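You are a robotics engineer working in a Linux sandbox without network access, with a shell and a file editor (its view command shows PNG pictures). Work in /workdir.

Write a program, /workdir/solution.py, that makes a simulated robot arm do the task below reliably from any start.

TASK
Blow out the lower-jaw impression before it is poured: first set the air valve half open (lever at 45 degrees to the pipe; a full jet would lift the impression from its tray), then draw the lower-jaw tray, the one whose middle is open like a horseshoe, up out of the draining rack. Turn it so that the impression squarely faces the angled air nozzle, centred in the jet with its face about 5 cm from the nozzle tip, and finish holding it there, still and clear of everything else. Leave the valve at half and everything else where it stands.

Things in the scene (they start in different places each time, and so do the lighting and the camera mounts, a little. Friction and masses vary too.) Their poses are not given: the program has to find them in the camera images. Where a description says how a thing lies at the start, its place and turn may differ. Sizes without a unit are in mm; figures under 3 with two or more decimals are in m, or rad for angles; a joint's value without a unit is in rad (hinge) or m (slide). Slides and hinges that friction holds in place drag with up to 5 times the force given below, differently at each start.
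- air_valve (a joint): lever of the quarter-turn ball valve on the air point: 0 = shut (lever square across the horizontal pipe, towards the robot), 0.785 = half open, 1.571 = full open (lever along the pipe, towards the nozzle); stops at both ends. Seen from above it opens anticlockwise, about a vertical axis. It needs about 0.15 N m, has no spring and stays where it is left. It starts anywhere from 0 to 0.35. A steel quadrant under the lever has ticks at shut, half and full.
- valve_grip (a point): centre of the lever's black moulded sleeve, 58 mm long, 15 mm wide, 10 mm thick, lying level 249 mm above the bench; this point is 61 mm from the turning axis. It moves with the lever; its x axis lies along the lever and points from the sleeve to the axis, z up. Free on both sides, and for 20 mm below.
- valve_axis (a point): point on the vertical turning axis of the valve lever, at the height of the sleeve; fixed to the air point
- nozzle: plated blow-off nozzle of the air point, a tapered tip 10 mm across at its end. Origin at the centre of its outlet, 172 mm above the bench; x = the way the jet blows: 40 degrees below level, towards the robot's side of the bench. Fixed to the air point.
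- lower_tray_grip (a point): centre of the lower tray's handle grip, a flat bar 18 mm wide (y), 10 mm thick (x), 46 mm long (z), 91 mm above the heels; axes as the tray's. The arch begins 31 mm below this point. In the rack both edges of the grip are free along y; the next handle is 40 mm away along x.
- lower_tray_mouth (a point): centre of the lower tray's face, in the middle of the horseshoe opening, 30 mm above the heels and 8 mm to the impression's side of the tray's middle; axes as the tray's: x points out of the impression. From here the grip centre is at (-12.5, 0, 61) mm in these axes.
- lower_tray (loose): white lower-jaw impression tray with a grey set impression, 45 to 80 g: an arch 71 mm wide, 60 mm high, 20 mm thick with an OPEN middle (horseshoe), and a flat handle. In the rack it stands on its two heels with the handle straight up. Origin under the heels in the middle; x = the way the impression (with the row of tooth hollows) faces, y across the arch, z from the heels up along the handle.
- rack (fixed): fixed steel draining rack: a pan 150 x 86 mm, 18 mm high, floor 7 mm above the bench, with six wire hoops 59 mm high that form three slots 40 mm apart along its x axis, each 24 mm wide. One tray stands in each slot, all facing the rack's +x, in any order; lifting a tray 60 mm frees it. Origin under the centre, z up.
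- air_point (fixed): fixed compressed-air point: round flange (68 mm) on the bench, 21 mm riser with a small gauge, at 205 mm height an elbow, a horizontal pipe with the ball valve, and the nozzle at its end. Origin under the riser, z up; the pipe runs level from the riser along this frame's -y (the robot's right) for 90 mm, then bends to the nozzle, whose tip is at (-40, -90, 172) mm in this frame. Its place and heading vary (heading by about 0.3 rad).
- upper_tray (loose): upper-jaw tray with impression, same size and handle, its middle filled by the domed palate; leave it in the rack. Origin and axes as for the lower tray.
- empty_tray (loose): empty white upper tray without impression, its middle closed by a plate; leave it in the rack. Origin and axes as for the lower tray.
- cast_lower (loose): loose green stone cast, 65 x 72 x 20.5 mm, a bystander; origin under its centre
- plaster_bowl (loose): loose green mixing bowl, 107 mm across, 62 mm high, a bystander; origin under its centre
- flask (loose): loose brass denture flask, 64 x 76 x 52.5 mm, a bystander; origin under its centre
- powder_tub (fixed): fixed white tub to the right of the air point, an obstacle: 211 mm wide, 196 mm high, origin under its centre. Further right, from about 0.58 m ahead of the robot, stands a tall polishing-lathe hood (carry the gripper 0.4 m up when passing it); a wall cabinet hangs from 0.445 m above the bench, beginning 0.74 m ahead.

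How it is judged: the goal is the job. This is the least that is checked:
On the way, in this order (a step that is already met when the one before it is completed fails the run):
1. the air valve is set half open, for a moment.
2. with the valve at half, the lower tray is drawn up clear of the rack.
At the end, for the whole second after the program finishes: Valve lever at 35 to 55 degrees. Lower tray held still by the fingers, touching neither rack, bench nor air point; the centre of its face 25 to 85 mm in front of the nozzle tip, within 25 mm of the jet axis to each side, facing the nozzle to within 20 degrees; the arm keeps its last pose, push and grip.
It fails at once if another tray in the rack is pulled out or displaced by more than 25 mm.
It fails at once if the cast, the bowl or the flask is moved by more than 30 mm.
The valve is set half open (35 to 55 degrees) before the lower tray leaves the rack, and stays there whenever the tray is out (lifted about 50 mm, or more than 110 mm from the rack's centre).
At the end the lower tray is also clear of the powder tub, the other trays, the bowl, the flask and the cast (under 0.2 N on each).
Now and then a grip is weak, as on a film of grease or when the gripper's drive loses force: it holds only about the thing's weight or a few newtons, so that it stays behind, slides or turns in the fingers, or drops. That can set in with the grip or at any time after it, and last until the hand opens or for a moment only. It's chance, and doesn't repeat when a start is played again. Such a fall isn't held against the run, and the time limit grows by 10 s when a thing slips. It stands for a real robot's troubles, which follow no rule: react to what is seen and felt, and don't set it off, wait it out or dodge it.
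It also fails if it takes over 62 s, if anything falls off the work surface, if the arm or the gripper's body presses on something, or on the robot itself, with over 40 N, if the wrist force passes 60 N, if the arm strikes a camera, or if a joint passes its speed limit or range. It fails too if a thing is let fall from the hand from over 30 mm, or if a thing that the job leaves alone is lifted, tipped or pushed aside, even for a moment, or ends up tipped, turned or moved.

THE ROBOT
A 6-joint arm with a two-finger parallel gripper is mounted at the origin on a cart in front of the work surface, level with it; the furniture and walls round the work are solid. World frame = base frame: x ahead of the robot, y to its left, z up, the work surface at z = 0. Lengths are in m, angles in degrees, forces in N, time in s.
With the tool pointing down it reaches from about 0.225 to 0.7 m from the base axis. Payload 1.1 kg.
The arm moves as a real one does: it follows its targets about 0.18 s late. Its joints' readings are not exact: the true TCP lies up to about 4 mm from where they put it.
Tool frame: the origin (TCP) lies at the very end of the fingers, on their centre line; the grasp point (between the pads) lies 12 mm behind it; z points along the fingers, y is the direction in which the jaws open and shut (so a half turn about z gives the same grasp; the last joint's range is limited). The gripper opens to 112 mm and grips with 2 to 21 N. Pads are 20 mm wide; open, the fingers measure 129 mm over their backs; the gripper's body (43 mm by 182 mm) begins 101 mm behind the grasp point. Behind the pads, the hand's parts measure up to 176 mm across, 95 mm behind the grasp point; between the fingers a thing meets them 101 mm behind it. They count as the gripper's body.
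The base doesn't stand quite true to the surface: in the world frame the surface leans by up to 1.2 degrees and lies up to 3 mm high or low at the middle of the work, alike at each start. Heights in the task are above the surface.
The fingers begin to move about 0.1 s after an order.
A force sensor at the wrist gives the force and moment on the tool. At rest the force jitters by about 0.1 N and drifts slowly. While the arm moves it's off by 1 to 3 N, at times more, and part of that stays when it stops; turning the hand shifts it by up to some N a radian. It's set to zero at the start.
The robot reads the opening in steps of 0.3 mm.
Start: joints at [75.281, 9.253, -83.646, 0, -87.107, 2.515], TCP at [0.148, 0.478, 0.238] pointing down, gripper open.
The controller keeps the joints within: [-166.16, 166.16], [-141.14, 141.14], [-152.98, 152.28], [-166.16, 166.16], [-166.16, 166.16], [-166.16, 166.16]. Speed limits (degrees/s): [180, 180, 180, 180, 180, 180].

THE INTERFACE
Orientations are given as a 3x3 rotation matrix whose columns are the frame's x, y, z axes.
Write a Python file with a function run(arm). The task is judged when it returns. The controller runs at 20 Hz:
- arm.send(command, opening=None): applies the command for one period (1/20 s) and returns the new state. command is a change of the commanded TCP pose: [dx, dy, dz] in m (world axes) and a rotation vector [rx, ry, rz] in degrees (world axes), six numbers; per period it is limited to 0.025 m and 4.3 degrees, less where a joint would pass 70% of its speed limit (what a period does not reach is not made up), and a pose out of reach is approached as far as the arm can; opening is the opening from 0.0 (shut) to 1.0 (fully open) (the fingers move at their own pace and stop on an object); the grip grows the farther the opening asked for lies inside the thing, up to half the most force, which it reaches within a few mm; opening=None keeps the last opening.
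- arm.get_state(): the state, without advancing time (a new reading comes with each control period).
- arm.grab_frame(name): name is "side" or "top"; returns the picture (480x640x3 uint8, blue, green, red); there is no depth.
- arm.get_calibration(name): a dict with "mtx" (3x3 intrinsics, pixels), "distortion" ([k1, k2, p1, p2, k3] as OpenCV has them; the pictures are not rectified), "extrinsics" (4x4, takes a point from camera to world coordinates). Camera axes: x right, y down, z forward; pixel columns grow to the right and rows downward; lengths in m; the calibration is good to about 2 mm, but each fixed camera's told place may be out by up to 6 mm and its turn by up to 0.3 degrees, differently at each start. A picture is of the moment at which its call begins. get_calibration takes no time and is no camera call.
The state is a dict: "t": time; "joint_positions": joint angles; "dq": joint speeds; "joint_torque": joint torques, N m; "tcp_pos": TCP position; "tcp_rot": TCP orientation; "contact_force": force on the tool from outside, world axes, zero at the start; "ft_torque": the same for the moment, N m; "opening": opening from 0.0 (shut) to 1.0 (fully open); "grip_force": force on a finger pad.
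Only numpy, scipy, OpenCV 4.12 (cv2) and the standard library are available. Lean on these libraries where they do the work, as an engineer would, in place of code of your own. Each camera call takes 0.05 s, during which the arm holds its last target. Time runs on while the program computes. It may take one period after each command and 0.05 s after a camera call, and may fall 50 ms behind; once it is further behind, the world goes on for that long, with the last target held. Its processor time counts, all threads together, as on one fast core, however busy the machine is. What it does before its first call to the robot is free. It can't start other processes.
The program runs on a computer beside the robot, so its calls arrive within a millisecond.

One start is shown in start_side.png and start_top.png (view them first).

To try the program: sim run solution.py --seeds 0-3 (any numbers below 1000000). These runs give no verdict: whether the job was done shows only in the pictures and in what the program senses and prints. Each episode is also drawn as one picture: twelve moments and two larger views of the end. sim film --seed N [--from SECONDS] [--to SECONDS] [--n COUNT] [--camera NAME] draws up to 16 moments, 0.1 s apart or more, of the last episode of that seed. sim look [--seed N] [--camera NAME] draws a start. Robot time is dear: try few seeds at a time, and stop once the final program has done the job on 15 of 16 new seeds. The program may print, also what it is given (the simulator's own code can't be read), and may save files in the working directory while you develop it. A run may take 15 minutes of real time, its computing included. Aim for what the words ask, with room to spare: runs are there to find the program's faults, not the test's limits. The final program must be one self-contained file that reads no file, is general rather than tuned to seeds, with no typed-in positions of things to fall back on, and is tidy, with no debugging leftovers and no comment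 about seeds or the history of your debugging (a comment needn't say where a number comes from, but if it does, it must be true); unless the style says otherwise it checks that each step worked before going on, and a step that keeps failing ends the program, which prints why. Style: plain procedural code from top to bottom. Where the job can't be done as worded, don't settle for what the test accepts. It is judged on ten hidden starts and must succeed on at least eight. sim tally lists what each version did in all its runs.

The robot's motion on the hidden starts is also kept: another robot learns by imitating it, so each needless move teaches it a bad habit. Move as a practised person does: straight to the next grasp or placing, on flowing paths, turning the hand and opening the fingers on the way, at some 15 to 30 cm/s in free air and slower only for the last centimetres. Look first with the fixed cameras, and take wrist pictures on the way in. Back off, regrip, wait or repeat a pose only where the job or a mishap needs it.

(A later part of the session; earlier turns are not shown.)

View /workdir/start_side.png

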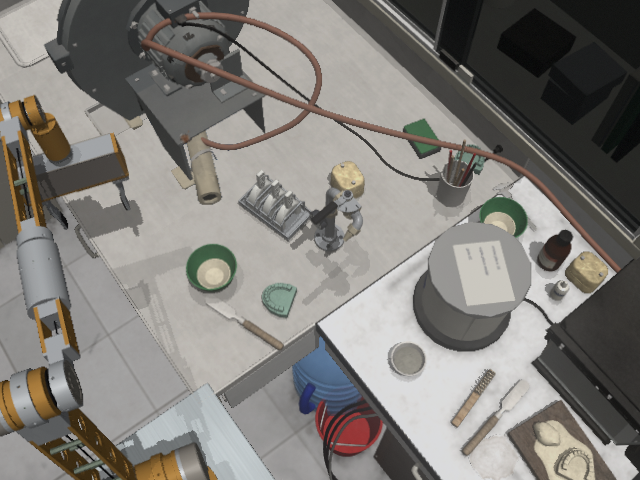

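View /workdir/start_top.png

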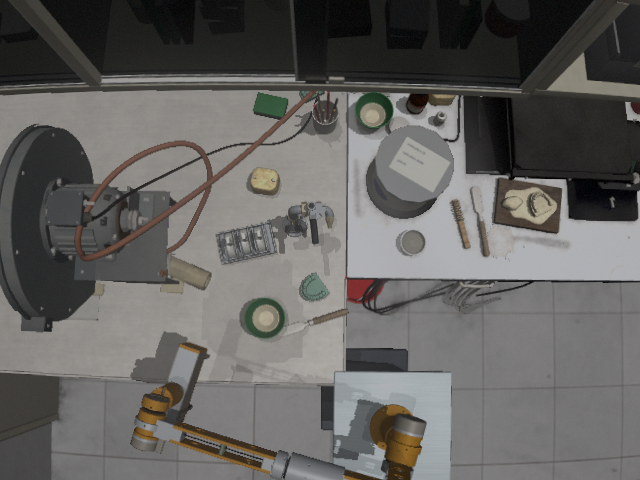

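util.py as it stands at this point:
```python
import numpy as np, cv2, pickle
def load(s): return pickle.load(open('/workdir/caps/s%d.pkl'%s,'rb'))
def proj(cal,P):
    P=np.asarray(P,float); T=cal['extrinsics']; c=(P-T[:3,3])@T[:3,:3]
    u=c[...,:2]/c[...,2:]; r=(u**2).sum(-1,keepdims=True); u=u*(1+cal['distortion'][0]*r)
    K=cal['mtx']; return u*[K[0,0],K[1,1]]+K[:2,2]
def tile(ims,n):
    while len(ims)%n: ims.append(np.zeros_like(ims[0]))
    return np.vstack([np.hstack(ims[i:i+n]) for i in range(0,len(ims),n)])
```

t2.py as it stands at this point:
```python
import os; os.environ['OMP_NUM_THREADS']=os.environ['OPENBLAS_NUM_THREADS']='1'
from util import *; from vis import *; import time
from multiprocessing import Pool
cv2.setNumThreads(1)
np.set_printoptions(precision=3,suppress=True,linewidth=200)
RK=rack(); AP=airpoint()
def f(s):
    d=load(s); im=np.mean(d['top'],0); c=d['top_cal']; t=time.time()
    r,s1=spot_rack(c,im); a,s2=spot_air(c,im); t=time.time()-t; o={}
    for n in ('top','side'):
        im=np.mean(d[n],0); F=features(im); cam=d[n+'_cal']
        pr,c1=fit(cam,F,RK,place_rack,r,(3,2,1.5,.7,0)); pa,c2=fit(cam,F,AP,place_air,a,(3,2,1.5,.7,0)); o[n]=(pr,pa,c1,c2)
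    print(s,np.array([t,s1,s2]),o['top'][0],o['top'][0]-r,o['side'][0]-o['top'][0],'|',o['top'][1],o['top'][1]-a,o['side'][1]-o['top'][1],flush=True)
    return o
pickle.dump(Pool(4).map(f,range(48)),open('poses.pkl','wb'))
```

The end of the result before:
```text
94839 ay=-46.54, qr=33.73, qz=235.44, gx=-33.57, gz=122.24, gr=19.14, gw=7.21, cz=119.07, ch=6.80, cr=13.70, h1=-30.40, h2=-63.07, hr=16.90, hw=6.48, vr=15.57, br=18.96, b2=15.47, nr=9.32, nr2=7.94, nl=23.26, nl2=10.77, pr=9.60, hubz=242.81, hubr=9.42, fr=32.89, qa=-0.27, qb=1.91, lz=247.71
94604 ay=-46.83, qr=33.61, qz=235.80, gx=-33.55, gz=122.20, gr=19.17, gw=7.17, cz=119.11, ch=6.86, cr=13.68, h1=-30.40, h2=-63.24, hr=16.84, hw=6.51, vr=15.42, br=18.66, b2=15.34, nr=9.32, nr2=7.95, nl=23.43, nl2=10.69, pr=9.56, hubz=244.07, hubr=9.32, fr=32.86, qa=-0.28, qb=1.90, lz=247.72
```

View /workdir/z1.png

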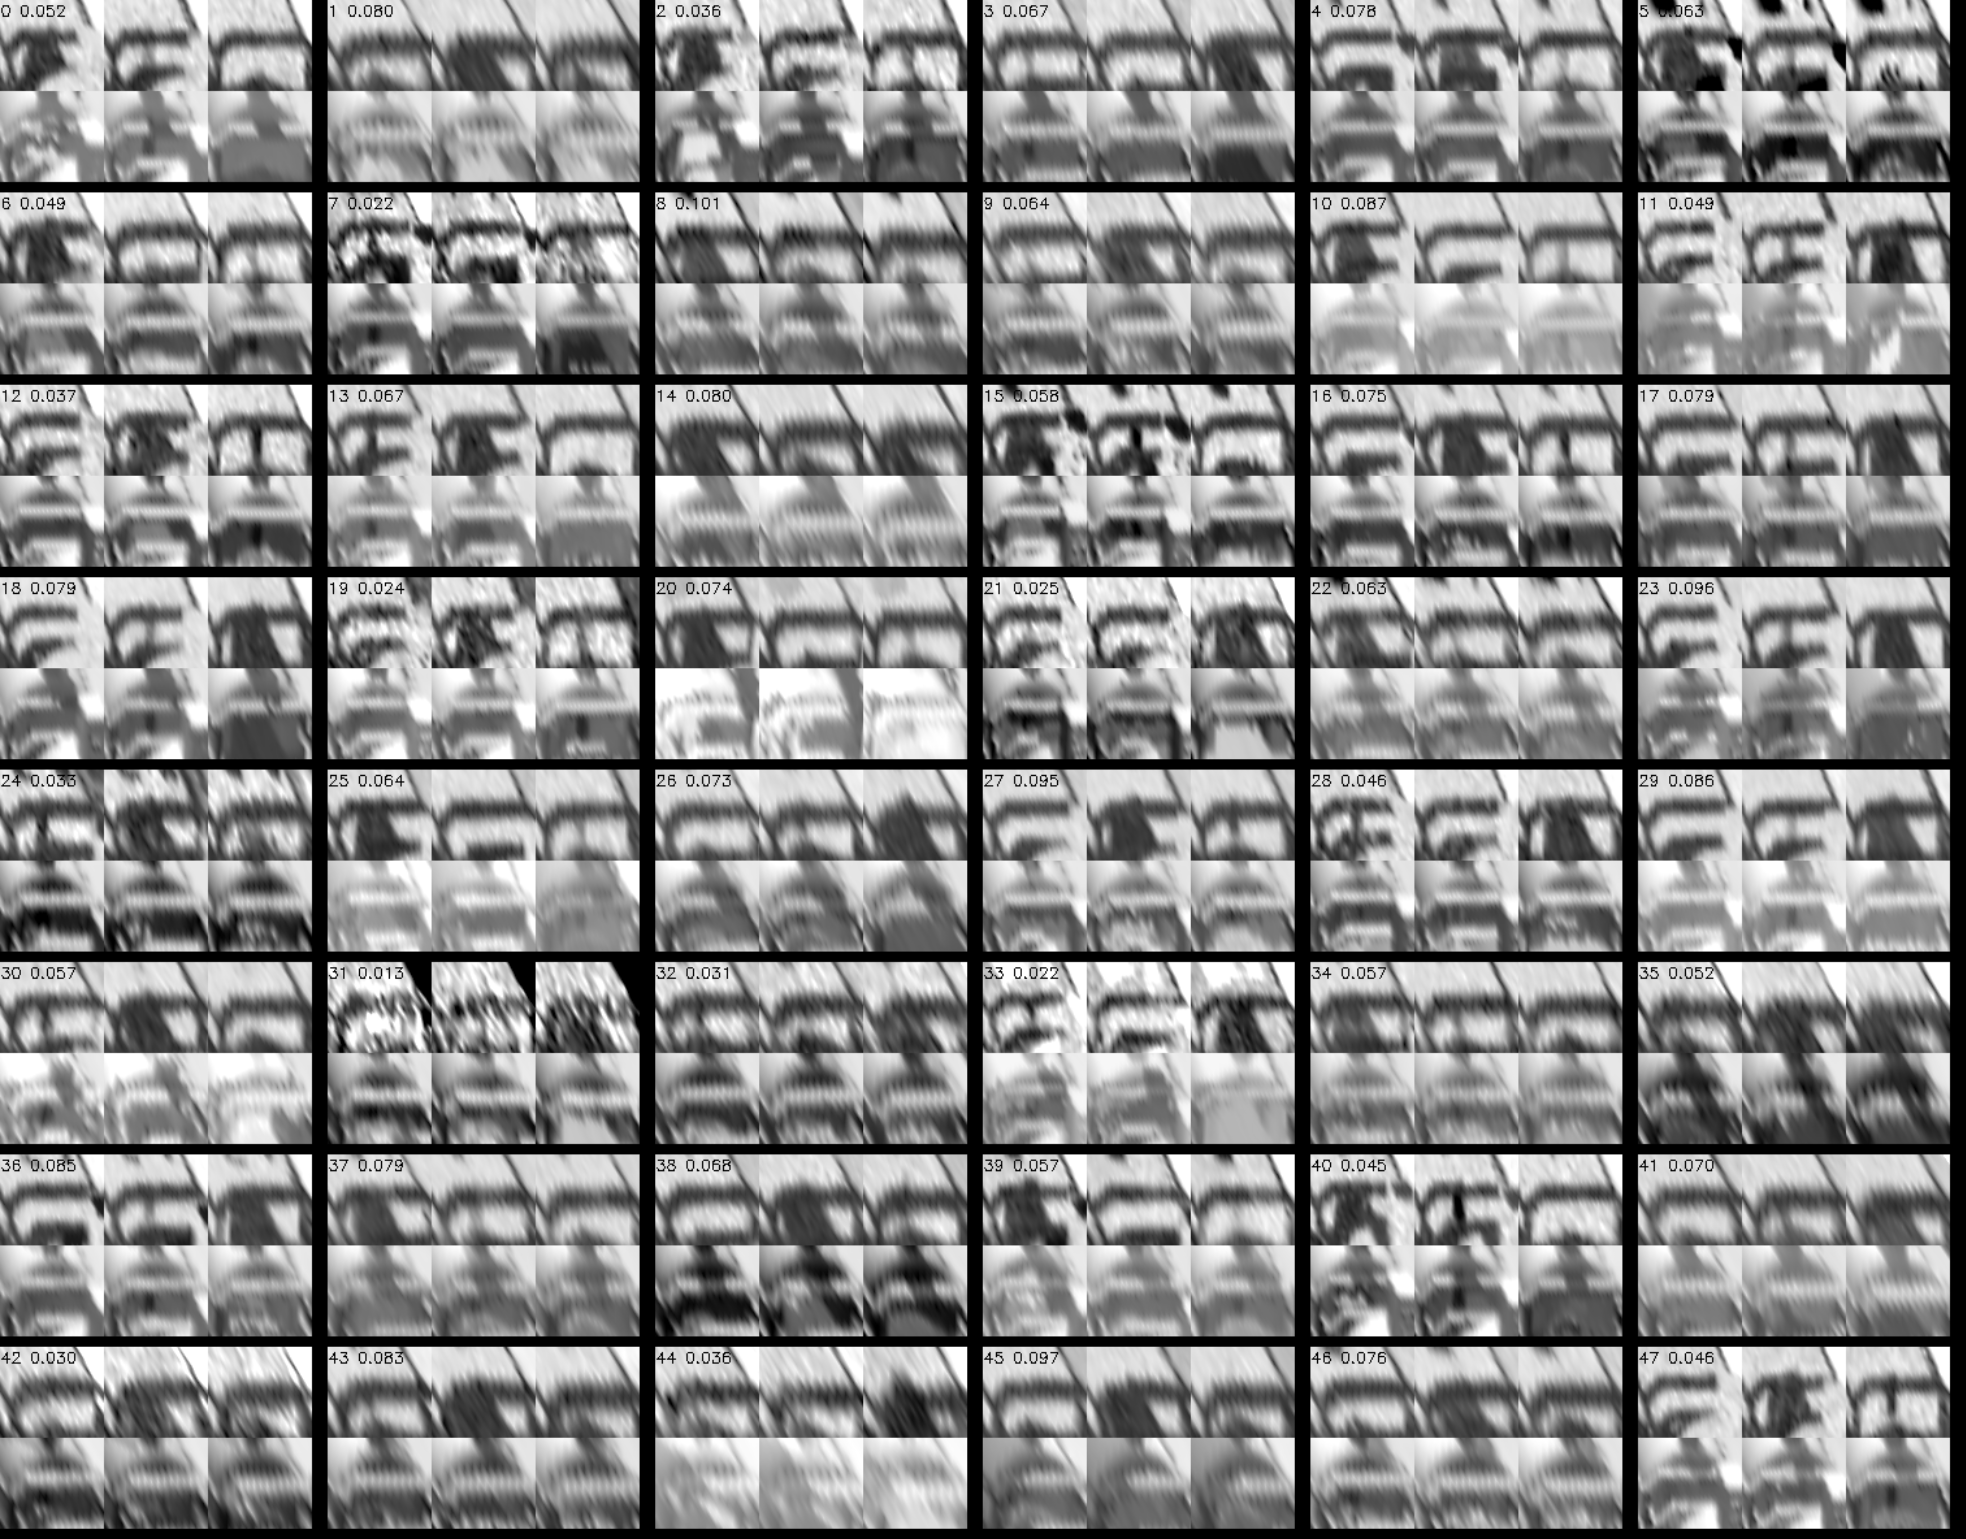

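```bash
cd /workdir; cat > solution.py <<'E'
"""Set the air valve half open, draw the lower-jaw tray and hold it in the jet.

Things are found by drawing simple 3-D models of them into the two fixed cameras
and moving the models until they explain the pictures. Colours are learnt from
each picture. The hand's own body corrects the cameras' mounting errors.
Models are written in mm; everything else is in m and rad.
"""
import cv2
import numpy as np
from scipy import fft, ndimage
from scipy.optimize import least_squares
from scipy.spatial.transform import Rotation

cv2.setNumThreads(1)

CAMERAS = ("top", "side")
PERIOD = 0.05
SPAN = 0.112                        # widest opening of the fingers
START = np.array([0.148, 0.478, 0.238, np.radians(75.281 - 2.515), 0.0])

# The bench plane in the arm's own readings, measured by touch.
BENCH_Z0, BENCH_DX, BENCH_DY = -0.0027, 0.0025, -0.0136
LEAN = Rotation.from_rotvec([BENCH_DY, -BENCH_DX, 0]).as_matrix()

# Air point, in a frame on the valve axis at bench level.
HALF_OPEN = np.radians(45)
JET_DIP = np.radians(40)
JET = np.array([-np.cos(JET_DIP), 0, -np.sin(JET_DIP)])
NOZZLE = np.array([-0.040, -0.043, 0.172])
STAND_OFF = 0.05
LEVER_RADIUS, LEVER_TCP_Z, SLEEVE_WIDTH = 0.072, 0.239, 0.015

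# Rack and tray.
SLOTS = (-0.04, 0.0, 0.04)
RACK_FLOOR = 0.007
HANDLE_WIDTH = 0.018
HANDLE_TCP = np.array([-0.0045, 0, 0.074])
MOUTH = np.array([0.008, 0, 0.030])


# ---------------------------------------------------------------- frames

def frame(x=0.0, y=0.0, z=0.0, yaw=0.0, tilt=0.0):
    """4x4 pose: turned by yaw about z, then its x axis raised by tilt."""
    T = np.eye(4)
    T[:3, :3] = Rotation.from_euler("ZY", [yaw, -tilt]).as_matrix()
    T[:3, 3] = x, y, z
    return T


def apply(T, points):
    return points @ T[:3, :3].T + T[:3, 3]


def bench_z(x, y):
    return BENCH_Z0 + BENCH_DX * x + BENCH_DY * y


def on_bench(x, y, yaw):
    T = frame(x, y, bench_z(x, y), yaw)
    T[:3, :3] = LEAN @ T[:3, :3]
    return T


def wrap(angle):
    return (angle + np.pi) % (2 * np.pi) - np.pi


# ---------------------------------------------------------------- models
# A model is a cloud of surface points, one row each: position, normal, material.

STEEL, WHITE, BRASS, BLACK, GREY, ORANGE, IMPRESSION, CUT = range(8)
GRAIN = 0.7


def span(a, b):
    return np.linspace(a, b, int(abs(b - a) / GRAIN) + 2)


def surface(points, normals, material):
    normals = np.broadcast_to(normals, points.shape).reshape(-1, 3)
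    points = (points.reshape(-1, 3) - 0.3 * normals) / 1000
    return np.column_stack([points, normals, np.full(len(points), material)]).astype("float32")


def box(low, high, material):
    faces = []
    for k in range(3):
        for sign, corner in ((-1, low), (1, high)):
            axes = [[corner[i]] if i == k else span(low[i], high[i]) for i in range(3)]
            faces.append(surface(np.stack(np.meshgrid(*axes), -1), sign * np.eye(3)[k], material))
    return np.vstack(faces)


def tube(a, b, radius, material, end_radius=None):
    a, b, end_radius = np.array(a, float), np.array(b, float), end_radius or radius
    length = np.linalg.norm(b - a)
    w, u, v = np.linalg.svd([b - a])[2]
    w = (b - a) / length
    turn = span(0, 2 * np.pi * radius) / radius
    ring = np.outer(np.cos(turn), u) + np.outer(np.sin(turn), v)
    s = (span(0, length) / length)[:, None, None]
    return np.vstack([surface(a + s * (b - a) + (radius + s * (end_radius - radius)) * ring, ring, material),
                      surface(a + span(0, radius)[:, None, None] * ring, -w, material),
                      surface(b + span(0, end_radius)[:, None, None] * ring, w, material)])


def pipe(path, radius):
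    return np.vstack([tube(a, b, radius, STEEL) for a, b in zip(path, path[1:])])


def arch_wall(half_width, height, outward):
    t = np.linspace(0, np.pi, 260)
    y = half_width * np.sign(np.cos(t)) * np.abs(np.cos(t)) ** 0.75
    z = height * np.abs(np.sin(t)) ** 0.75
    along = np.r_[0, np.cumsum(np.hypot(np.diff(y), np.diff(z)))]
    y, z = (np.interp(span(0, along[-1]), along, v) for v in (y, z))
    normals = np.column_stack([0 * y, np.gradient(z), -np.gradient(y)])
    normals *= outward / np.linalg.norm(normals, axis=1)[:, None]
    return surface(np.column_stack([0 * y, y, z]) + span(-8.5, 8.5)[:, None, None] * [1, 0, 0], normals, WHITE)


def tray_model(horseshoe):
    y, z = np.meshgrid(span(-36, 36), span(0, 60))
    face = np.abs(y / 35.2) ** (8 / 3) + (z / 60) ** (8 / 3) < 1
    parts = [box((-10, -8.5, 60), (-1, 8.5, 113), WHITE), arch_wall(35.2, 60, 1)]
    if horseshoe:
        face &= np.abs(y / 19.5) ** (8 / 3) + (z / 39) ** (8 / 3) > 1
        parts.append(arch_wall(19.5, 39, -1))
    for side, material in ((-1, WHITE), (1, IMPRESSION)):
        parts.append(surface(np.stack([0 * y + 8.5 * side, y, z], -1)[face], np.array([side, 0, 0]), material))
    return np.vstack(parts)


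def rack_model():
    parts = [box((-75, -43, 5.5), (75, 43, 7), STEEL)]
    for s in (-1, 1):
        parts += [box((-75, 42 * s - 1, 7), (75, 42 * s + 1, 18), STEEL),
                  box((74 * s - 1, -43, 7), (74 * s + 1, 43, 18), STEEL)]
        for slot in 1000 * np.array(SLOTS):
            x = slot + 14 * s
            parts += [pipe([(x, -37, 7), (x, -37, 46.5), (x, -26.5, 57.3),
                            (x, 26.5, 57.3), (x, 37, 46.5), (x, 37, 7)], 1.9),
                      pipe([(slot - 14, 37 * s, 36.4), (slot + 14, 37 * s, 36.4)], 1.9)]
    return np.vstack(parts)


def air_point_model():
    tip = 1000 * NOZZLE
    r, a = np.meshgrid(span(0, 33.6), np.linspace(-0.28, 1.9, 130))
    quadrant = np.stack([-r * np.cos(a), -r * np.sin(a), 0 * r + 236], -1)
    return np.vstack([
        tube((0, 47, 0), (0, 47, 7), 33, STEEL), tube((0, 47, 7), (0, 47, 20), 15, STEEL),
        pipe([(0, 47, 20), (0, 47, 186), (0, 41.4, 199.4), (0, 28, 205), (0, -28, 205),
              (-3.8, -38.4, 202), tip - 36.7 * JET, tip - 28 * JET], 9.6),
        tube(tip - 34 * JET, tip - 23.4 * JET, 11.3, BRASS), tube(tip - 23.4 * JET, tip, 8, BRASS, 4.5),
        tube((0, 23, 205), (0, 10, 205), 16.8, BRASS), tube((0, -10, 205), (0, -23, 205), 16.8, BRASS),
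        tube((0, 10, 205), (0, -10, 205), 15.4, BRASS), tube((0, 47, 112), (0, 47, 126), 13.7, BRASS),
        tube((-26.4, 47, 122), (-40.7, 47, 122), 19.2, GREY),
        tube((0, 0, 215), (0, 0, 244), 9.3, STEEL), tube((0, 0, 244), (0, 0, 249), 6, GREY),
        surface(quadrant, np.array([0, 0, 1]), STEEL)])


def hand_model():
    """The end of the hand's body that the forearm doesn't hide, in the tool frame."""
    model = np.vstack([box((-21, 30, -190.5), (21, 85, -122.5), STEEL),
                       box((-21, 85, -190.5), (21, 91, -118.5), ORANGE),
                       box((-21, 30, -122.5), (21, 85, -118.5), ORANGE)])
    model[model[:, 1] < 0.048, 6] = CUT
    return model


def seen_from_above(model):
    return model[model[:, 5] > -0.6]


LOWER_TRAY = tray_model(horseshoe=True)
CLOSED_TRAY = seen_from_above(tray_model(horseshoe=False))
RACK = seen_from_above(rack_model())
AIR_POINT = seen_from_above(air_point_model())
LEVER = seen_from_above(np.vstack([box((-90, -7, 243), (-32, 7, 253), BLACK), box((-32, -7, 244), (0, 7, 248), STEEL)]))
HAND = hand_model()


def rack_frames(pose):
    """Frames of the rack and its three trays for pose = (x, y, yaw)."""
    T = on_bench(*pose)
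    return [T] + [T @ frame(x, 0, RACK_FLOOR) for x in SLOTS]


def air_frames(pose):
    """Frames of the air point and its lever for pose = (x, y, yaw, lever angle)."""
    T = on_bench(*pose[:3])
    return [T, T @ frame(yaw=pose[3])]


# ---------------------------------------------------------------- cameras

def project(camera, points):
    """Pixels and depths of world points."""
    T, K = camera["extrinsics"].astype(points.dtype), camera["mtx"].astype(points.dtype)
    x, y, depth = T[:3, :3].T @ (points - T[:3, 3]).T
    x, y = x / depth, y / depth
    gain = 1 + float(camera["distortion"][0]) * (x * x + y * y)
    return np.column_stack([x * gain * K[0, 0] + K[0, 2], y * gain * K[1, 1] + K[1, 2]]), depth


def look(arm, name, frames=1):
    """Log brightness and two log colour ratios of a picture, relative to the bench's."""
    picture = np.mean([arm.grab_frame(name) for _ in range(frames)], 0, dtype="float32")
    mix = np.array([[1 / 3, 1 / 3, 1 / 3], [-1, 0, 1], [-0.5, 1, -0.5]])
    image = cv2.transform(cv2.log(picture + 2), mix)
    return image - np.median(image[170:290:3, 240:330:3], (0, 1))


def greys(image):
    """Clip strong colours, so that the faint tints of steel and plastic count."""
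    limit = np.array([2, 0.12, 0.06], "float32")
    return np.clip(image, -limit, limit)


def sample(image, pixels):
    return cv2.remap(image, pixels.astype("float32")[None], None, cv2.INTER_LINEAR)[0].astype(float)


def render(camera, models, frames, margin=3):
    """Draw models. For each pixel on or near them, give the share of each material
    (column 1 + 2m; 2 + 2m is its upward-facing share; 0 is background) and the nearest model point."""
    rows, world, up, part = [], [], [], []
    for i, (model, T) in enumerate(zip(models, frames)):
        T = T.astype("float32")
        towards = (camera["extrinsics"][:3, 3].astype("float32") - T[:3, 3]) @ T[:3, :3]
        front = model[model[:, 3:6] @ towards > 0]
        rows.append(front)
        world.append(apply(T, front[:, :3]))
        up.append(np.maximum(front[:, 3:6] @ T[2, :3], 0))
        part.append(np.full(len(front), i))
    rows, world, up, part = (np.concatenate(v) for v in (rows, world, up, part))
    uv, depth = project(camera, world)
    corner = np.floor([uv[:, 0].min(), uv[:, 1].min()]).astype(int) - margin - 1
    w, h = np.ceil([uv[:, 0].max(), uv[:, 1].max()]).astype(int) + margin + 2 - corner
    cell = ((uv - corner + 0.5) * 2).astype(int)
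    empty = 1 << 60
    nearest = np.full(4 * w * h, empty)
    np.minimum.at(nearest, cell[:, 1] * 2 * w + cell[:, 0], ((depth * 1e5).astype(int) << 24) + np.arange(len(uv)))
    nearest = nearest.reshape(2 * h, 2 * w)
    blank, index = nearest == empty, nearest & 0xFFFFFF
    material = np.where(blank, -1, rows[index, 6])
    layers = [blank]
    for m in range(CUT):
        layers += [material == m, (material == m) * up[index] * (m != BLACK)]
    shares = cv2.blur(np.dstack(layers).astype("float32"), (2, 2))[1::2, 1::2]
    shares = cv2.GaussianBlur(np.ascontiguousarray(shares), (3, 3), 0.55)
    distance, (r, c) = ndimage.distance_transform_edt(blank, return_indices=True)
    index = index[r, c][::2, ::2]
    keep = (distance[::2, ::2] <= 2 * margin) & (rows[index, 6] != CUT)
    index, pixels = index[keep], np.argwhere(keep)[:, ::-1] + corner
    return {"shares": shares[keep].astype(float), "pixels": pixels, "point": rows[index, :3].astype(float),
            "part": part[index], "offset": pixels - uv[index]}


def explain(shares, seen):
    """Give each material its best colour. Returns the predicted pixels and their scatter."""
    shares = shares[:, shares.any(0)]
    weights = np.ones_like(seen)
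    for _ in range(3):
        colours = [np.linalg.solve((shares.T * w) @ shares + 1e-3 * np.eye(shares.shape[1]), shares.T @ (w * v))
                   for w, v in zip(weights.T, seen.T)]
        predicted = shares @ np.transpose(colours)
        scatter = 1.5 * np.median(np.abs(seen - predicted), 0) + [0.08, 0.004, 0.003]
        weights = 1 / (1 + ((seen - predicted) / scatter / 2) ** 2)
    return predicted, scatter


def align(shares, seen_at, pose, steps):
    """Adjust pose until seen_at(pose) agrees with a drawing; steps is a small change of each number."""
    for _ in range(2):
        predicted, scatter = explain(shares, seen_at(pose))
        result = least_squares(lambda d: ((seen_at(pose + (d - 10) * steps) - predicted) / scatter).ravel(),
                               np.full(len(pose), 10.0), loss="cauchy", f_scale=2, diff_step=0.04, max_nfev=4)
        pose = pose + (result.x - 10) * steps
    return pose


def fit(camera, image, models, frames_of, pose, steps, blurs):
    """Refine the pose of a group of models in one picture, from coarse to fine."""
    pose = np.array(pose, float)
    for blur in blurs:
        soft = cv2.GaussianBlur(image, (0, 0), blur) if blur else image
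        drawn = render(camera, models, frames_of(pose))

        def seen_at(trial):
            T = np.array(frames_of(trial))[drawn["part"]]
            world = np.einsum("nij,nj->ni", T[:, :3, :3], drawn["point"]) + T[:, :3, 3]
            return sample(soft, project(camera, world)[0] + drawn["offset"])

        pose = align(drawn["shares"], seen_at, pose, np.array(steps))
    return pose


def tool_frame(state):
    T = np.eye(4)
    T[:3, :3], T[:3, 3] = state["tcp_rot"], state["tcp_pos"]
    return T


def register(camera, image, state):
    """The calibration, shifted so that the hand appears where the arm says it is."""
    drawn = render(camera, [HAND], [tool_frame(state)])
    image = np.dstack([greys(image)[..., :2], 0.03 * np.clip(image[..., 1], 0.2, 1)])
    orange = drawn["shares"][:, 1 + 2 * ORANGE]
    shifts = np.argwhere(np.ones((19, 19))) - 9
    u, v = (drawn["pixels"] + shifts[:, None]).T
    shift = shifts[np.argmax((orange - orange.mean()) @ image[v, u, 2])].astype(float)
    shift = align(drawn["shares"], lambda s: sample(image, drawn["pixels"] + s), shift, np.ones(2))
    matrix = camera["mtx"].copy()
    matrix[:2, 2] += shift
    return {**camera, "mtx": matrix}


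# ---------------------------------------------------------------- finding things

CELL = 0.003
PLAN_X, PLAN_Y = np.meshgrid(0.24 + CELL * np.arange(180), 0.04 + CELL * np.arange(192), indexing="ij")


def patch_filters(x, y, half_length, half_width, rim, angles):
    """Spectra of filters that compare a turned rectangle of the plan with the rim round it."""
    X, Y = np.meshgrid(*(fft.fftfreq(n) * n * CELL for n in PLAN_X.shape), indexing="ij")
    kernels = []
    for a in angles:
        d = np.maximum(np.abs(X * np.cos(a) + Y * np.sin(a) - x) - half_length,
                       np.abs(Y * np.cos(a) - X * np.sin(a) - y) - half_width)
        inside, around = d < 0, (d > CELL / 2) & (d < rim)
        kernels.append(inside / inside.sum() - around / around.sum())
    return np.conj(fft.rfft2(np.array(kernels, "float32")))


RACK_YAWS = np.radians(np.arange(15, 195, 5))
AIR_YAWS = np.radians(np.arange(-35, 50, 5))
LEVER_YAWS = np.radians(np.arange(-35, 95, 5))
RACK_FILTERS = patch_filters(0, 0, 0.078, 0.046, 0.015, RACK_YAWS)
NOZZLE_FILTERS = patch_filters(-0.028, -0.043, 0.014, 0.007, 0.012, AIR_YAWS)
NUT_FILTERS = patch_filters(0, 0.017, 0.015, 0.006, 0.010, AIR_YAWS)
SLEEVE_FILTERS = patch_filters(-0.061, 0, 0.028, 0.007, 0.009, LEVER_YAWS)


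def plan_scores(camera, image, height, filters):
    points = np.dstack([PLAN_X, PLAN_Y, bench_z(PLAN_X, PLAN_Y) + height]).reshape(-1, 3)
    pixels = project(camera, points)[0].reshape(*PLAN_X.shape, 2).astype("float32")
    return fft.irfft2(fft.rfft2(cv2.remap(image, pixels, None, cv2.INTER_LINEAR)) * filters)


def spot_rack(camera, image):
    """Rough rack pose: a rectangle full of edges on the plain bench."""
    edges = np.minimum(np.hypot(cv2.Sobel(image[..., 0], -1, 1, 0), cv2.Sobel(image[..., 0], -1, 0, 1)), 0.5)
    scores = plan_scores(camera, edges, 0.025, RACK_FILTERS)
    k, i, j = np.unravel_index(scores.argmax(), scores.shape)
    return np.array([PLAN_X[i, j], PLAN_Y[i, j], RACK_YAWS[k]])


def spot_air_point(camera, image):
    """Rough air point pose: a black sleeve, a brass nut and the nozzle round one axis."""
    brass, dark = np.clip(image[..., 1] / 0.15, 0, 1), np.clip(-image[..., 0] - 0.5, 0, 1)
    fittings = plan_scores(camera, brass, 0.187, NOZZLE_FILTERS) + plan_scores(camera, brass, 0.212, NUT_FILTERS)
    sleeve = plan_scores(camera, dark, 0.25, SLEEVE_FILTERS)
    i, j = np.unravel_index(np.argmax(fittings.max(0) + 1.5 * sleeve.max(0)), PLAN_X.shape)
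    yaw = AIR_YAWS[fittings[:, i, j].argmax()]
    x, y = np.array([PLAN_X[i, j], PLAN_Y[i, j]]) - 0.22 * LEAN[:2, 2]
    return np.array([x, y, yaw, LEVER_YAWS[sleeve[:, i, j].argmax()] - yaw])


def fit_in_both(cameras, images, models, frames_of, rough):
    """Poses of a fixture as the top and the side camera see it."""
    steps = [0.001, 0.001, 0.015, 0.015][:len(rough)]
    top = fit(cameras["top"], greys(images["top"]), models, frames_of, rough, steps, (1.2, 0))
    side = fit(cameras["side"], greys(images["side"]), models, frames_of, top, steps, (1.2, 0))
    return top, side
E
cat > off.py <<'E'
import os; os.environ['OMP_NUM_THREADS']=os.environ['OPENBLAS_NUM_THREADS']='1'
import time,pickle,sys; from util import load,tile; from solution import *
np.set_printoptions(precision=1,suppress=True,linewidth=200)
class Fake:
    def __init__(s,d): s.d=d; s.i=0
    def grab_frame(s,n): s.i+=1; return s.d[n][s.i%len(s.d[n])]
    def get_calibration(s,n): return s.d[n+'_cal']
    def get_state(s): return s.d['state']
def f(s):
    arm=Fake(load(s)); T=[time.process_time()]
    im={'top':look(arm,'top'),'side':look(arm,'side',4)}; cams={n:register(arm.get_calibration(n),im[n],arm.get_state()) for n in CAMERAS}; T.append(time.process_time())
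    r=spot_rack(cams['top'],im['top']); a=spot_air_point(cams['top'],im['top']); T.append(time.process_time())
    R=fit_in_both(cams,im,[RACK]+3*[CLOSED_TRAY],rack_frames,r); T.append(time.process_time()); A=fit_in_both(cams,im,[AIR_POINT,LEVER],air_frames,a); T.append(time.process_time())
    k=np.array([1e3,1e3,57.3,57.3]); o=np.r_[(R[0]-r)*k[:3],(R[1]-R[0])*k[:3],(A[0]-a)*k,(A[1]-A[0])*k]
    return o,np.diff(T),cams,R,A
if __name__=='__main__':
    from multiprocessing import Pool
    O=Pool(4).map(f,range(len([x for x in os.listdir('caps') if x[0]=='s']))); o=np.array([x[0] for x in O]); print(o.mean(0),o.std(0),abs(o).max(0),abs(o).argmax(0),sep='\n'); print(np.mean([x[1] for x in O],0)*1e3); pickle.dump(O,open('off.pkl','wb'))
E
python3 off.py
```

```text
[ 3.6  2.1  0.1 -1.4 -1.1 -0.   1.9  2.1  1.3  1.2 -0.9 -0.3 -0.2 -0.6]
[1.6 1.5 1.5 1.7 2.2 0.3 1.2 1.4 2.5 2.2 2.  2.2 0.6 0.8]
[6.6 4.3 3.2 4.8 5.8 0.6 4.7 5.  6.6 7.9 5.5 5.  1.3 2.4]
[17 42 11 43 46 37  7 31 31 22 43 46 43 40]
[ 83.6  38.6 180.1 168.3]
```

```bash
cd /workdir; sed -i 's/edges, 0.025, RACK/edges, 0.008, RACK/' solution.py; cat > cls.py <<'E'
from off import *
O=pickle.load(open('off.pkl','rb'))
def misfit(cam,img,pose):
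    d=render(cam,[RACK]+3*[CLOSED_TRAY],rack_frames(pose)); seen=sample(greys(img),d['pixels']); p,s=explain(d['shares'],seen); return np.mean(np.log1p(((seen-p)/s/2)**2)+2*np.log(s))
def ev(s):
    arm=Fake(load(s)); cams,R=O[s][2],O[s][3]; cam=cams['side']; img=greys(look(arm,'side',4)); fr=rack_frames(R[1])
    c=render(cam,[RACK]+3*[CLOSED_TRAY],fr); seen=sample(img,c['pixels']); sh=c['shares']
    st=sh[:,1+2*STEEL]; wh=sh[:,1+2*WHITE]
    back=(wh>.9)&(sh[:,2+2*WHITE]<.15); steel=(st>.9)
    steel&=seen[:,0]<np.percentile(seen[steel,0],70)
    a,b=np.median(seen[steel],0),np.median(seen[back],0); ax=(a-b)[1:]; con=np.linalg.norm(ax)
    v=np.clip((seen-b)[:,1:]@ax/(ax@ax),-1,2); out=[];I=[];N=[]
    for i in range(3):
        o=render(cam,[RACK]+[LOWER_TRAY if k==i else CLOSED_TRAY for k in range(3)],fr); assert len(o['pixels'])==len(seen)
        D=o['shares'][:,1+2*STEEL]-st; z=c['point'][:,2]; k=(D>.25)&(z>.012)&(c['part']==i+1); w=D[k]
        out.append(w@(v[k]-st[k])/(w@w)); N.append(w@w); I.append(np.average(seen[k,0]-b[0],weights=w**4))
    out=np.array(out); m=np.sort(out)
    fl=[misfit(cams[n],look(arm,n),R[j]+[0,0,np.pi])-misfit(cams[n],look(arm,n),R[j]) for j,n in enumerate(CAMERAS)]
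    return '%.2f s%d con %.3f yaw %.0f'%(m[2]-m[1],s,con,np.degrees(R[1][2])),out.argmax(),(out*100).round(),np.array(N).round(),(np.array(I)*100).round(),np.array(fl)*100
from multiprocessing import Pool
for r in sorted(Pool(4).map(ev,range(len(O))),key=lambda r:r[0]): print(*r)
E
python3 off.py; python3 cls.py
```

```text
[ 0.9  0.4  0.1 -1.4 -1.2 -0.   1.9  2.1  1.3  1.2 -0.9 -0.3 -0.2 -0.6]
[1.8 1.6 1.5 1.7 2.2 0.3 1.2 1.4 2.5 2.2 2.  2.2 0.6 0.8]
[6.3 3.8 3.3 4.8 5.9 1.1 4.7 5.  6.6 7.9 5.5 5.  1.3 2.4]
[44 44 11 43 46 32  7 31 31 22 43 46 43 40]
[ 69.9  33.2 171.  161.4]
0.07 s7 con 0.020 yaw 103 2 [52.  7. 58.] [30. 23. 18.] [-26.  -7. -16.] [ 8.6 19.1]
0.09 s14 con 0.080 yaw 120 0 [108.  26.  99.] [ 1.  6. 12.] [-33. -15. -36.] [ 5.4 25.3]
0.15 s35 con 0.053 yaw 122 1 [ 92. 107.  32.] [ 1.  6. 12.] [2. 4. 1.] [11.2 23.4]
0.50 s15 con 0.059 yaw 99 2 [-3. 48. 98.] [36. 22. 19.] [-18. -25.   8.] [ 4.9 25.9]
0.52 s24 con 0.032 yaw 111 1 [ 51. 104.  38.] [19. 22. 24.] [26.  6. -6.] [11.6  5.4]
0.52 s40 con 0.045 yaw 99 2 [ -2.  51. 103.] [32. 22. 20.] [ -7. -18.   5.] [12.  17.5]
0.57 s32 con 0.028 yaw 116 0 [94. 23. 37.] [ 8. 13. 18.] [7. 4. 2.] [13.2 20.7]
0.57 s42 con 0.030 yaw 115 1 [29. 86.  8.] [ 6. 11. 18.] [19.  2. -6.] [ 7.7 16.4]
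0.58 s46 con 0.071 yaw 114 1 [39. 97.  4.] [ 5. 12. 20.] [ -1. -13. -20.] [ 6.6 39.6]
0.63 s41 con 0.064 yaw 119 0 [88. 25.  1.] [ 5.  8. 15.] [-17.  -7.  -2.] [13.5 25.4]
0.66 s13 con 0.065 yaw 104 1 [ -4. 107.  41.] [31. 23. 19.] [ -7. -21. -14.] [10.1 13.2]
0.66 s34 con 0.052 yaw 114 2 [11. 13. 80.] [15. 20. 22.] [  6.  -4. -10.] [ 8.6 15.2]
0.68 s45 con 0.096 yaw 119 1 [ 32. 100.   5.] [ 3. 12. 15.] [ 3. -8. -3.] [15.8 23.2]
0.72 s12 con 0.036 yaw 102 1 [ 37. 109.   7.] [32. 22. 20.] [-18.  19.  -9.] [10.5 25.9]
0.73 s47 con 0.046 yaw 100 1 [26. 99. -2.] [39. 24. 20.] [-11.  -7.  -5.] [23.1 25.5]
0.77 s1 con 0.081 yaw 122 1 [22. 99. 20.] [ 2.  7. 12.] [43. 35. 29.] [ 7.1 38.1]
0.77 s43 con 0.083 yaw 119 1 [ 29. 106.  16.] [ 2.  8. 14.] [ -4. -21. -10.] [ 8.6 28. ]
0.79 s0 con 0.054 yaw 98 2 [-2. 19. 98.] [31. 24. 22.] [ -1. -10.   7.] [17.1 23. ]
0.79 s30 con 0.056 yaw 113 1 [  9. 102.  23.] [17. 20. 23.] [ 17. -38. -48.] [ 4.3 12.3]
0.79 s36 con 0.082 yaw 108 0 [96. 17.  4.] [24. 25. 24.] [  4. -13.  -9.] [15.4 15.1]
0.81 s16 con 0.074 yaw 107 1 [ 25. 106.  -0.] [25. 25. 22.] [-17.   4.  -9.] [10.  13.7]
0.81 s8 con 0.092 yaw 118 2 [ 8. 15. 96.] [10. 12. 20.] [-2.  3.  0.] [19.1 32.3]
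0.82 s18 con 0.078 yaw 99 0 [99. 17. -2.] [32. 23. 20.] [-16.  -9.  -2.] [23.6 29.4]
0.82 s28 con 0.046 yaw 98 0 [106.  -3.  25.] [34. 22. 19.] [ 13.  -9. -12.] [ 8.3 13.7]
0.83 s10 con 0.080 yaw 101 2 [15. -4. 98.] [24. 26. 25.] [ -7.  -6. -18.] [ 3.7 19.3]
0.83 s17 con 0.080 yaw 107 0 [101.  19.   0.] [23. 24. 22.] [ -4. -13.  -7.] [10.2 21.1]
0.83 s26 con 0.073 yaw 116 0 [100.  17.  -1.] [ 9. 17. 21.] [-11.  -2.  -3.] [15.2 23. ]
0.83 s29 con 0.079 yaw 104 0 [94. 11. -1.] [32. 26. 25.] [ -7. -15.  -8.] [19.1 32. ]
0.83 s38 con 0.068 yaw 114 1 [ 21. 104.  -3.] [13. 18. 23.] [14. 31. -1.] [19.2 23.6]
0.84 s19 con 0.024 yaw 99 1 [ 16. 100.  -4.] [32. 22. 21.] [-22. -14. -13.] [-2.3 19. ]
0.85 s23 con 0.097 yaw 100 0 [102.  17.  -3.] [32. 23. 20.] [-14. -20. -10.] [10.8 19.5]
0.88 s5 con 0.063 yaw 105 2 [ 11.  18. 106.] [30. 24. 21.] [ -8. -32.   4.] [18.6 29.3]
0.89 s4 con 0.070 yaw 99 1 [ 10. 100.   5.] [31. 21. 23.] [-11.  -2.  -4.] [24.7 20.6]
0.90 s22 con 0.057 yaw 114 2 [ 6.  7. 97.] [13. 16. 20.] [ 3. -4. -2.] [ 5. 29.]
0.90 s27 con 0.094 yaw 106 1 [ 16. 106.  -6.] [26. 25. 22.] [  2.   7. -13.] [ 8.2 20.3]
0.92 s37 con 0.073 yaw 116 2 [ -6.  11. 103.] [11. 16. 21.] [ 4. -7. -1.] [16.6 24.9]
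0.93 s2 con 0.036 yaw 100 2 [ 14.   5. 107.] [32. 24. 23.] [-11.  -6.  67.] [10.9 12.7]
0.93 s31 con 0.013 yaw 110 0 [105.  13. -25.] [16. 21. 24.] [41.  9. -1.] [-1.6 13.4]
0.95 s3 con 0.067 yaw 112 0 [103.  -6.   9.] [15. 19. 23.] [-25.  -3.  -8.] [15.2 33.3]
0.96 s20 con 0.074 yaw 111 2 [  7.  -2. 104.] [18. 22. 24.] [ -9. -40. -40.] [ 9.  22.6]
0.98 s11 con 0.045 yaw 99 0 [121.  24.  -2.] [37. 22. 20.] [ 24. -11.  -4.] [18.8 21.2]
1.00 s25 con 0.061 yaw 106 2 [ 10.  -2. 110.] [23. 23. 24.] [-11. -19.  -0.] [ 4.9 21.5]
1.00 s9 con 0.054 yaw 118 1 [ -2. 107.   7.] [ 8. 12. 17.] [ 6. 28. -8.] [ 9.4 22.3]
1.01 s21 con 0.024 yaw 100 0 [103. -17.   2.] [37. 24. 22.] [ 32. -17. -33.] [ 0.9 22.3]
1.04 s33 con 0.017 yaw 104 0 [141.  -2.  36.] [31. 24. 19.] [  4. -33. -35.] [ 6.1 14.9]
1.09 s6 con 0.050 yaw 107 2 [  2.  -3. 112.] [22. 24. 23.] [-15.  -1.  16.] [ 9.  13.2]
1.11 s39 con 0.052 yaw 105 2 [  3.  -9. 114.] [24. 24. 23.] [-9. -5. 24.] [12.4 17.1]
1.92 s44 con 0.031 yaw 122 0 [228.   4.  36.] [ 0.  4. 10.] [-2. -0.  5.] [1. 8.]
```

```bash
cd /workdir; cat >> solution.py <<'E'


def openness(camera, image, pose):
    """Evidence, for each slot, that its tray has an open middle: the side camera
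    then sees the rack's steel where a closed tray would show its plastic back."""
    frames = rack_frames(pose)
    closed = render(camera, [RACK] + 3 * [CLOSED_TRAY], frames)
    seen, shares = sample(greys(image), closed["pixels"]), closed["shares"]
    steel = shares[:, 1 + 2 * STEEL]
    gains = [render(camera, [RACK] + [LOWER_TRAY if i == slot else CLOSED_TRAY for i in range(3)],
                    frames)["shares"][:, 1 + 2 * STEEL] - steel for slot in range(3)]

    # Samples of both materials from this very picture, to be mixed in any proportion.
    rng, count = np.random.default_rng(0), 1500
    plastic = (shares[:, 1 + 2 * WHITE] > 0.9) & (np.max(gains, 0) < 0.05)
    upright = plastic * np.where(shares[:, 2 + 2 * WHITE] < 0.15, 1, 0.15)
    samples = np.array([rng.choice(seen[steel > 0.9], count), rng.choice(seen, count, p=upright / upright.sum())])
    doubt = rng.normal(0, 0.15, count)

    def log_likelihood(pixels, share):
        share = np.clip(share[:, None] + doubt, 0, 1)
        light = np.array([share, 1 - share]) * np.exp(samples[:, None, :, 0])
        mixed = np.einsum("mpn,mnc->pnc", light / light.sum(0), samples)
        mixed[..., 0] = np.log(light.sum(0))
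        return np.log(np.exp(-0.5 * (((pixels[:, None] - mixed) / [0.1, 0.005, 0.004]) ** 2).sum(2)).mean(1) + 0.003)

    evidence = []
    for gain in gains:
        window = (gain > 0.2) & (closed["point"][:, 2] > 0.012)
        evidence.append(np.sum(log_likelihood(seen[window], (steel + gain)[window])
                               - log_likelihood(seen[window], steel[window])))
    return np.array(evidence)
E
cat > cls.py <<'E'
from off import *
O=pickle.load(open('off.pkl','rb'))
def ev(s):
    arm=Fake(load(s)); cams,R=O[s][2],O[s][3]; t=time.process_time(); e=openness(cams['side'],look(arm,'side',4),R[1]); m=np.sort(e)
    return round(m[2]-m[1],1),'s%d yaw %.0f'%(s,np.degrees(R[1][2])),e.argmax(),e,round(time.process_time()-t,2)
from multiprocessing import Pool
for r in sorted(Pool(4).map(ev,range(len(O))),key=lambda r:r[0]): print(*r)
E
python3 cls.py
```

```text
30.1 s35 yaw 122 1 [ 12.5  42.6 -39.5] 0.09
48.4 s44 yaw 122 0 [ 16.8 -31.6 -31.9] 0.08
50.9 s14 yaw 120 2 [  0.9 -28.9  51.8] 0.09
55.6 s32 yaw 116 0 [ 37.  -37.9 -18.6] 0.09
67.7 s42 yaw 115 1 [-26.2  41.5 -52.2] 0.09
74.3 s7 yaw 103 0 [ 72.6 -63.6  -1.7] 0.11
75.3 s31 yaw 110 0 [ 38.4 -36.9 -39.9] 0.1
76.6 s43 yaw 119 1 [-26.5  50.1 -45.1] 0.09
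79.4 s1 yaw 122 1 [-21.5  57.8 -49.1] 0.08
80.9 s41 yaw 119 0 [ 44.7 -36.3 -83.9] 0.09
89.5 s45 yaw 119 1 [-21.9  67.7 -68.4] 0.09
89.6 s24 yaw 111 1 [-23.   66.6 -54.9] 0.11
94.2 s46 yaw 114 1 [-29.5  64.7 -61.6] 0.09
100.9 s9 yaw 118 1 [-44.2  56.7 -50. ] 0.13
103.9 s13 yaw 104 1 [-142.9   84.4  -19.5] 0.11
111.3 s15 yaw 99 2 [-110.9  -41.    70.3] 0.12
112.7 s5 yaw 105 2 [-82.8 -41.5  71.2] 0.11
116.6 s8 yaw 118 2 [-40.5 -60.6  76.1] 0.1
127.8 s26 yaw 116 0 [  64.7  -63.1 -108. ] 0.1
129.2 s30 yaw 113 1 [-86.   86.6 -42.6] 0.11
133.3 s38 yaw 114 1 [-36.8  96.6 -91.8] 0.1
133.9 s34 yaw 114 2 [-68.  -60.5  73.4] 0.1
136.9 s6 yaw 107 2 [ -58.2 -101.8   78.7] 0.13
139.1 s3 yaw 112 0 [ 60.  -96.2 -79.1] 0.14
147.9 s12 yaw 102 1 [-68.8  79.1 -69.3] 0.11
149.4 s40 yaw 99 2 [-147.9  -55.7   93.7] 0.11
151.0 s2 yaw 100 2 [ -94.6 -108.    56.4] 0.12
152.8 s0 yaw 98 2 [-163.6  -61.4   91.4] 0.12
155.4 s33 yaw 104 0 [152.4 -28.1  -3. ] 0.11
156.0 s22 yaw 114 2 [-64.4 -71.9  91.6] 0.1
160.4 s16 yaw 107 1 [-68.9  91.5 -78.8] 0.11
163.0 s17 yaw 107 0 [  88.3  -74.7 -112. ] 0.11
163.4 s36 yaw 108 0 [ 81.1 -82.3 -91.6] 0.11
168.8 s19 yaw 99 1 [-78.8  95.9 -72.9] 0.11
177.4 s4 yaw 99 1 [-76.  101.4 -98.2] 0.11
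178.5 s20 yaw 111 2 [-79.9 -72.5 106. ] 0.1
178.5 s37 yaw 116 2 [-65.6 -59.4 119.2] 0.1
180.3 s10 yaw 101 2 [ -85.7 -140.5   94.6] 0.11
182.7 s27 yaw 106 1 [ -71.6  111.1 -101.2] 0.11
190.6 s21 yaw 100 0 [143.3 -94.7 -47.3] 0.12
192.4 s28 yaw 98 0 [ 138.2 -100.8  -54.2] 0.11
193.4 s18 yaw 99 0 [ 106.7  -86.7 -110.7] 0.11
194.4 s23 yaw 100 0 [131.5 -62.8 -94.9] 0.11
207.8 s25 yaw 106 2 [-73.9 -94.4 133.8] 0.11
211.9 s29 yaw 104 0 [ 114.2  -97.6 -133.6] 0.11
217.4 s39 yaw 105 2 [ -97.1 -128.5  120.4] 0.11
222.7 s11 yaw 99 0 [ 149.8  -72.8 -107.7] 0.12
224.2 s47 yaw 100 1 [-114.3  109.9 -131. ] 0.11
```

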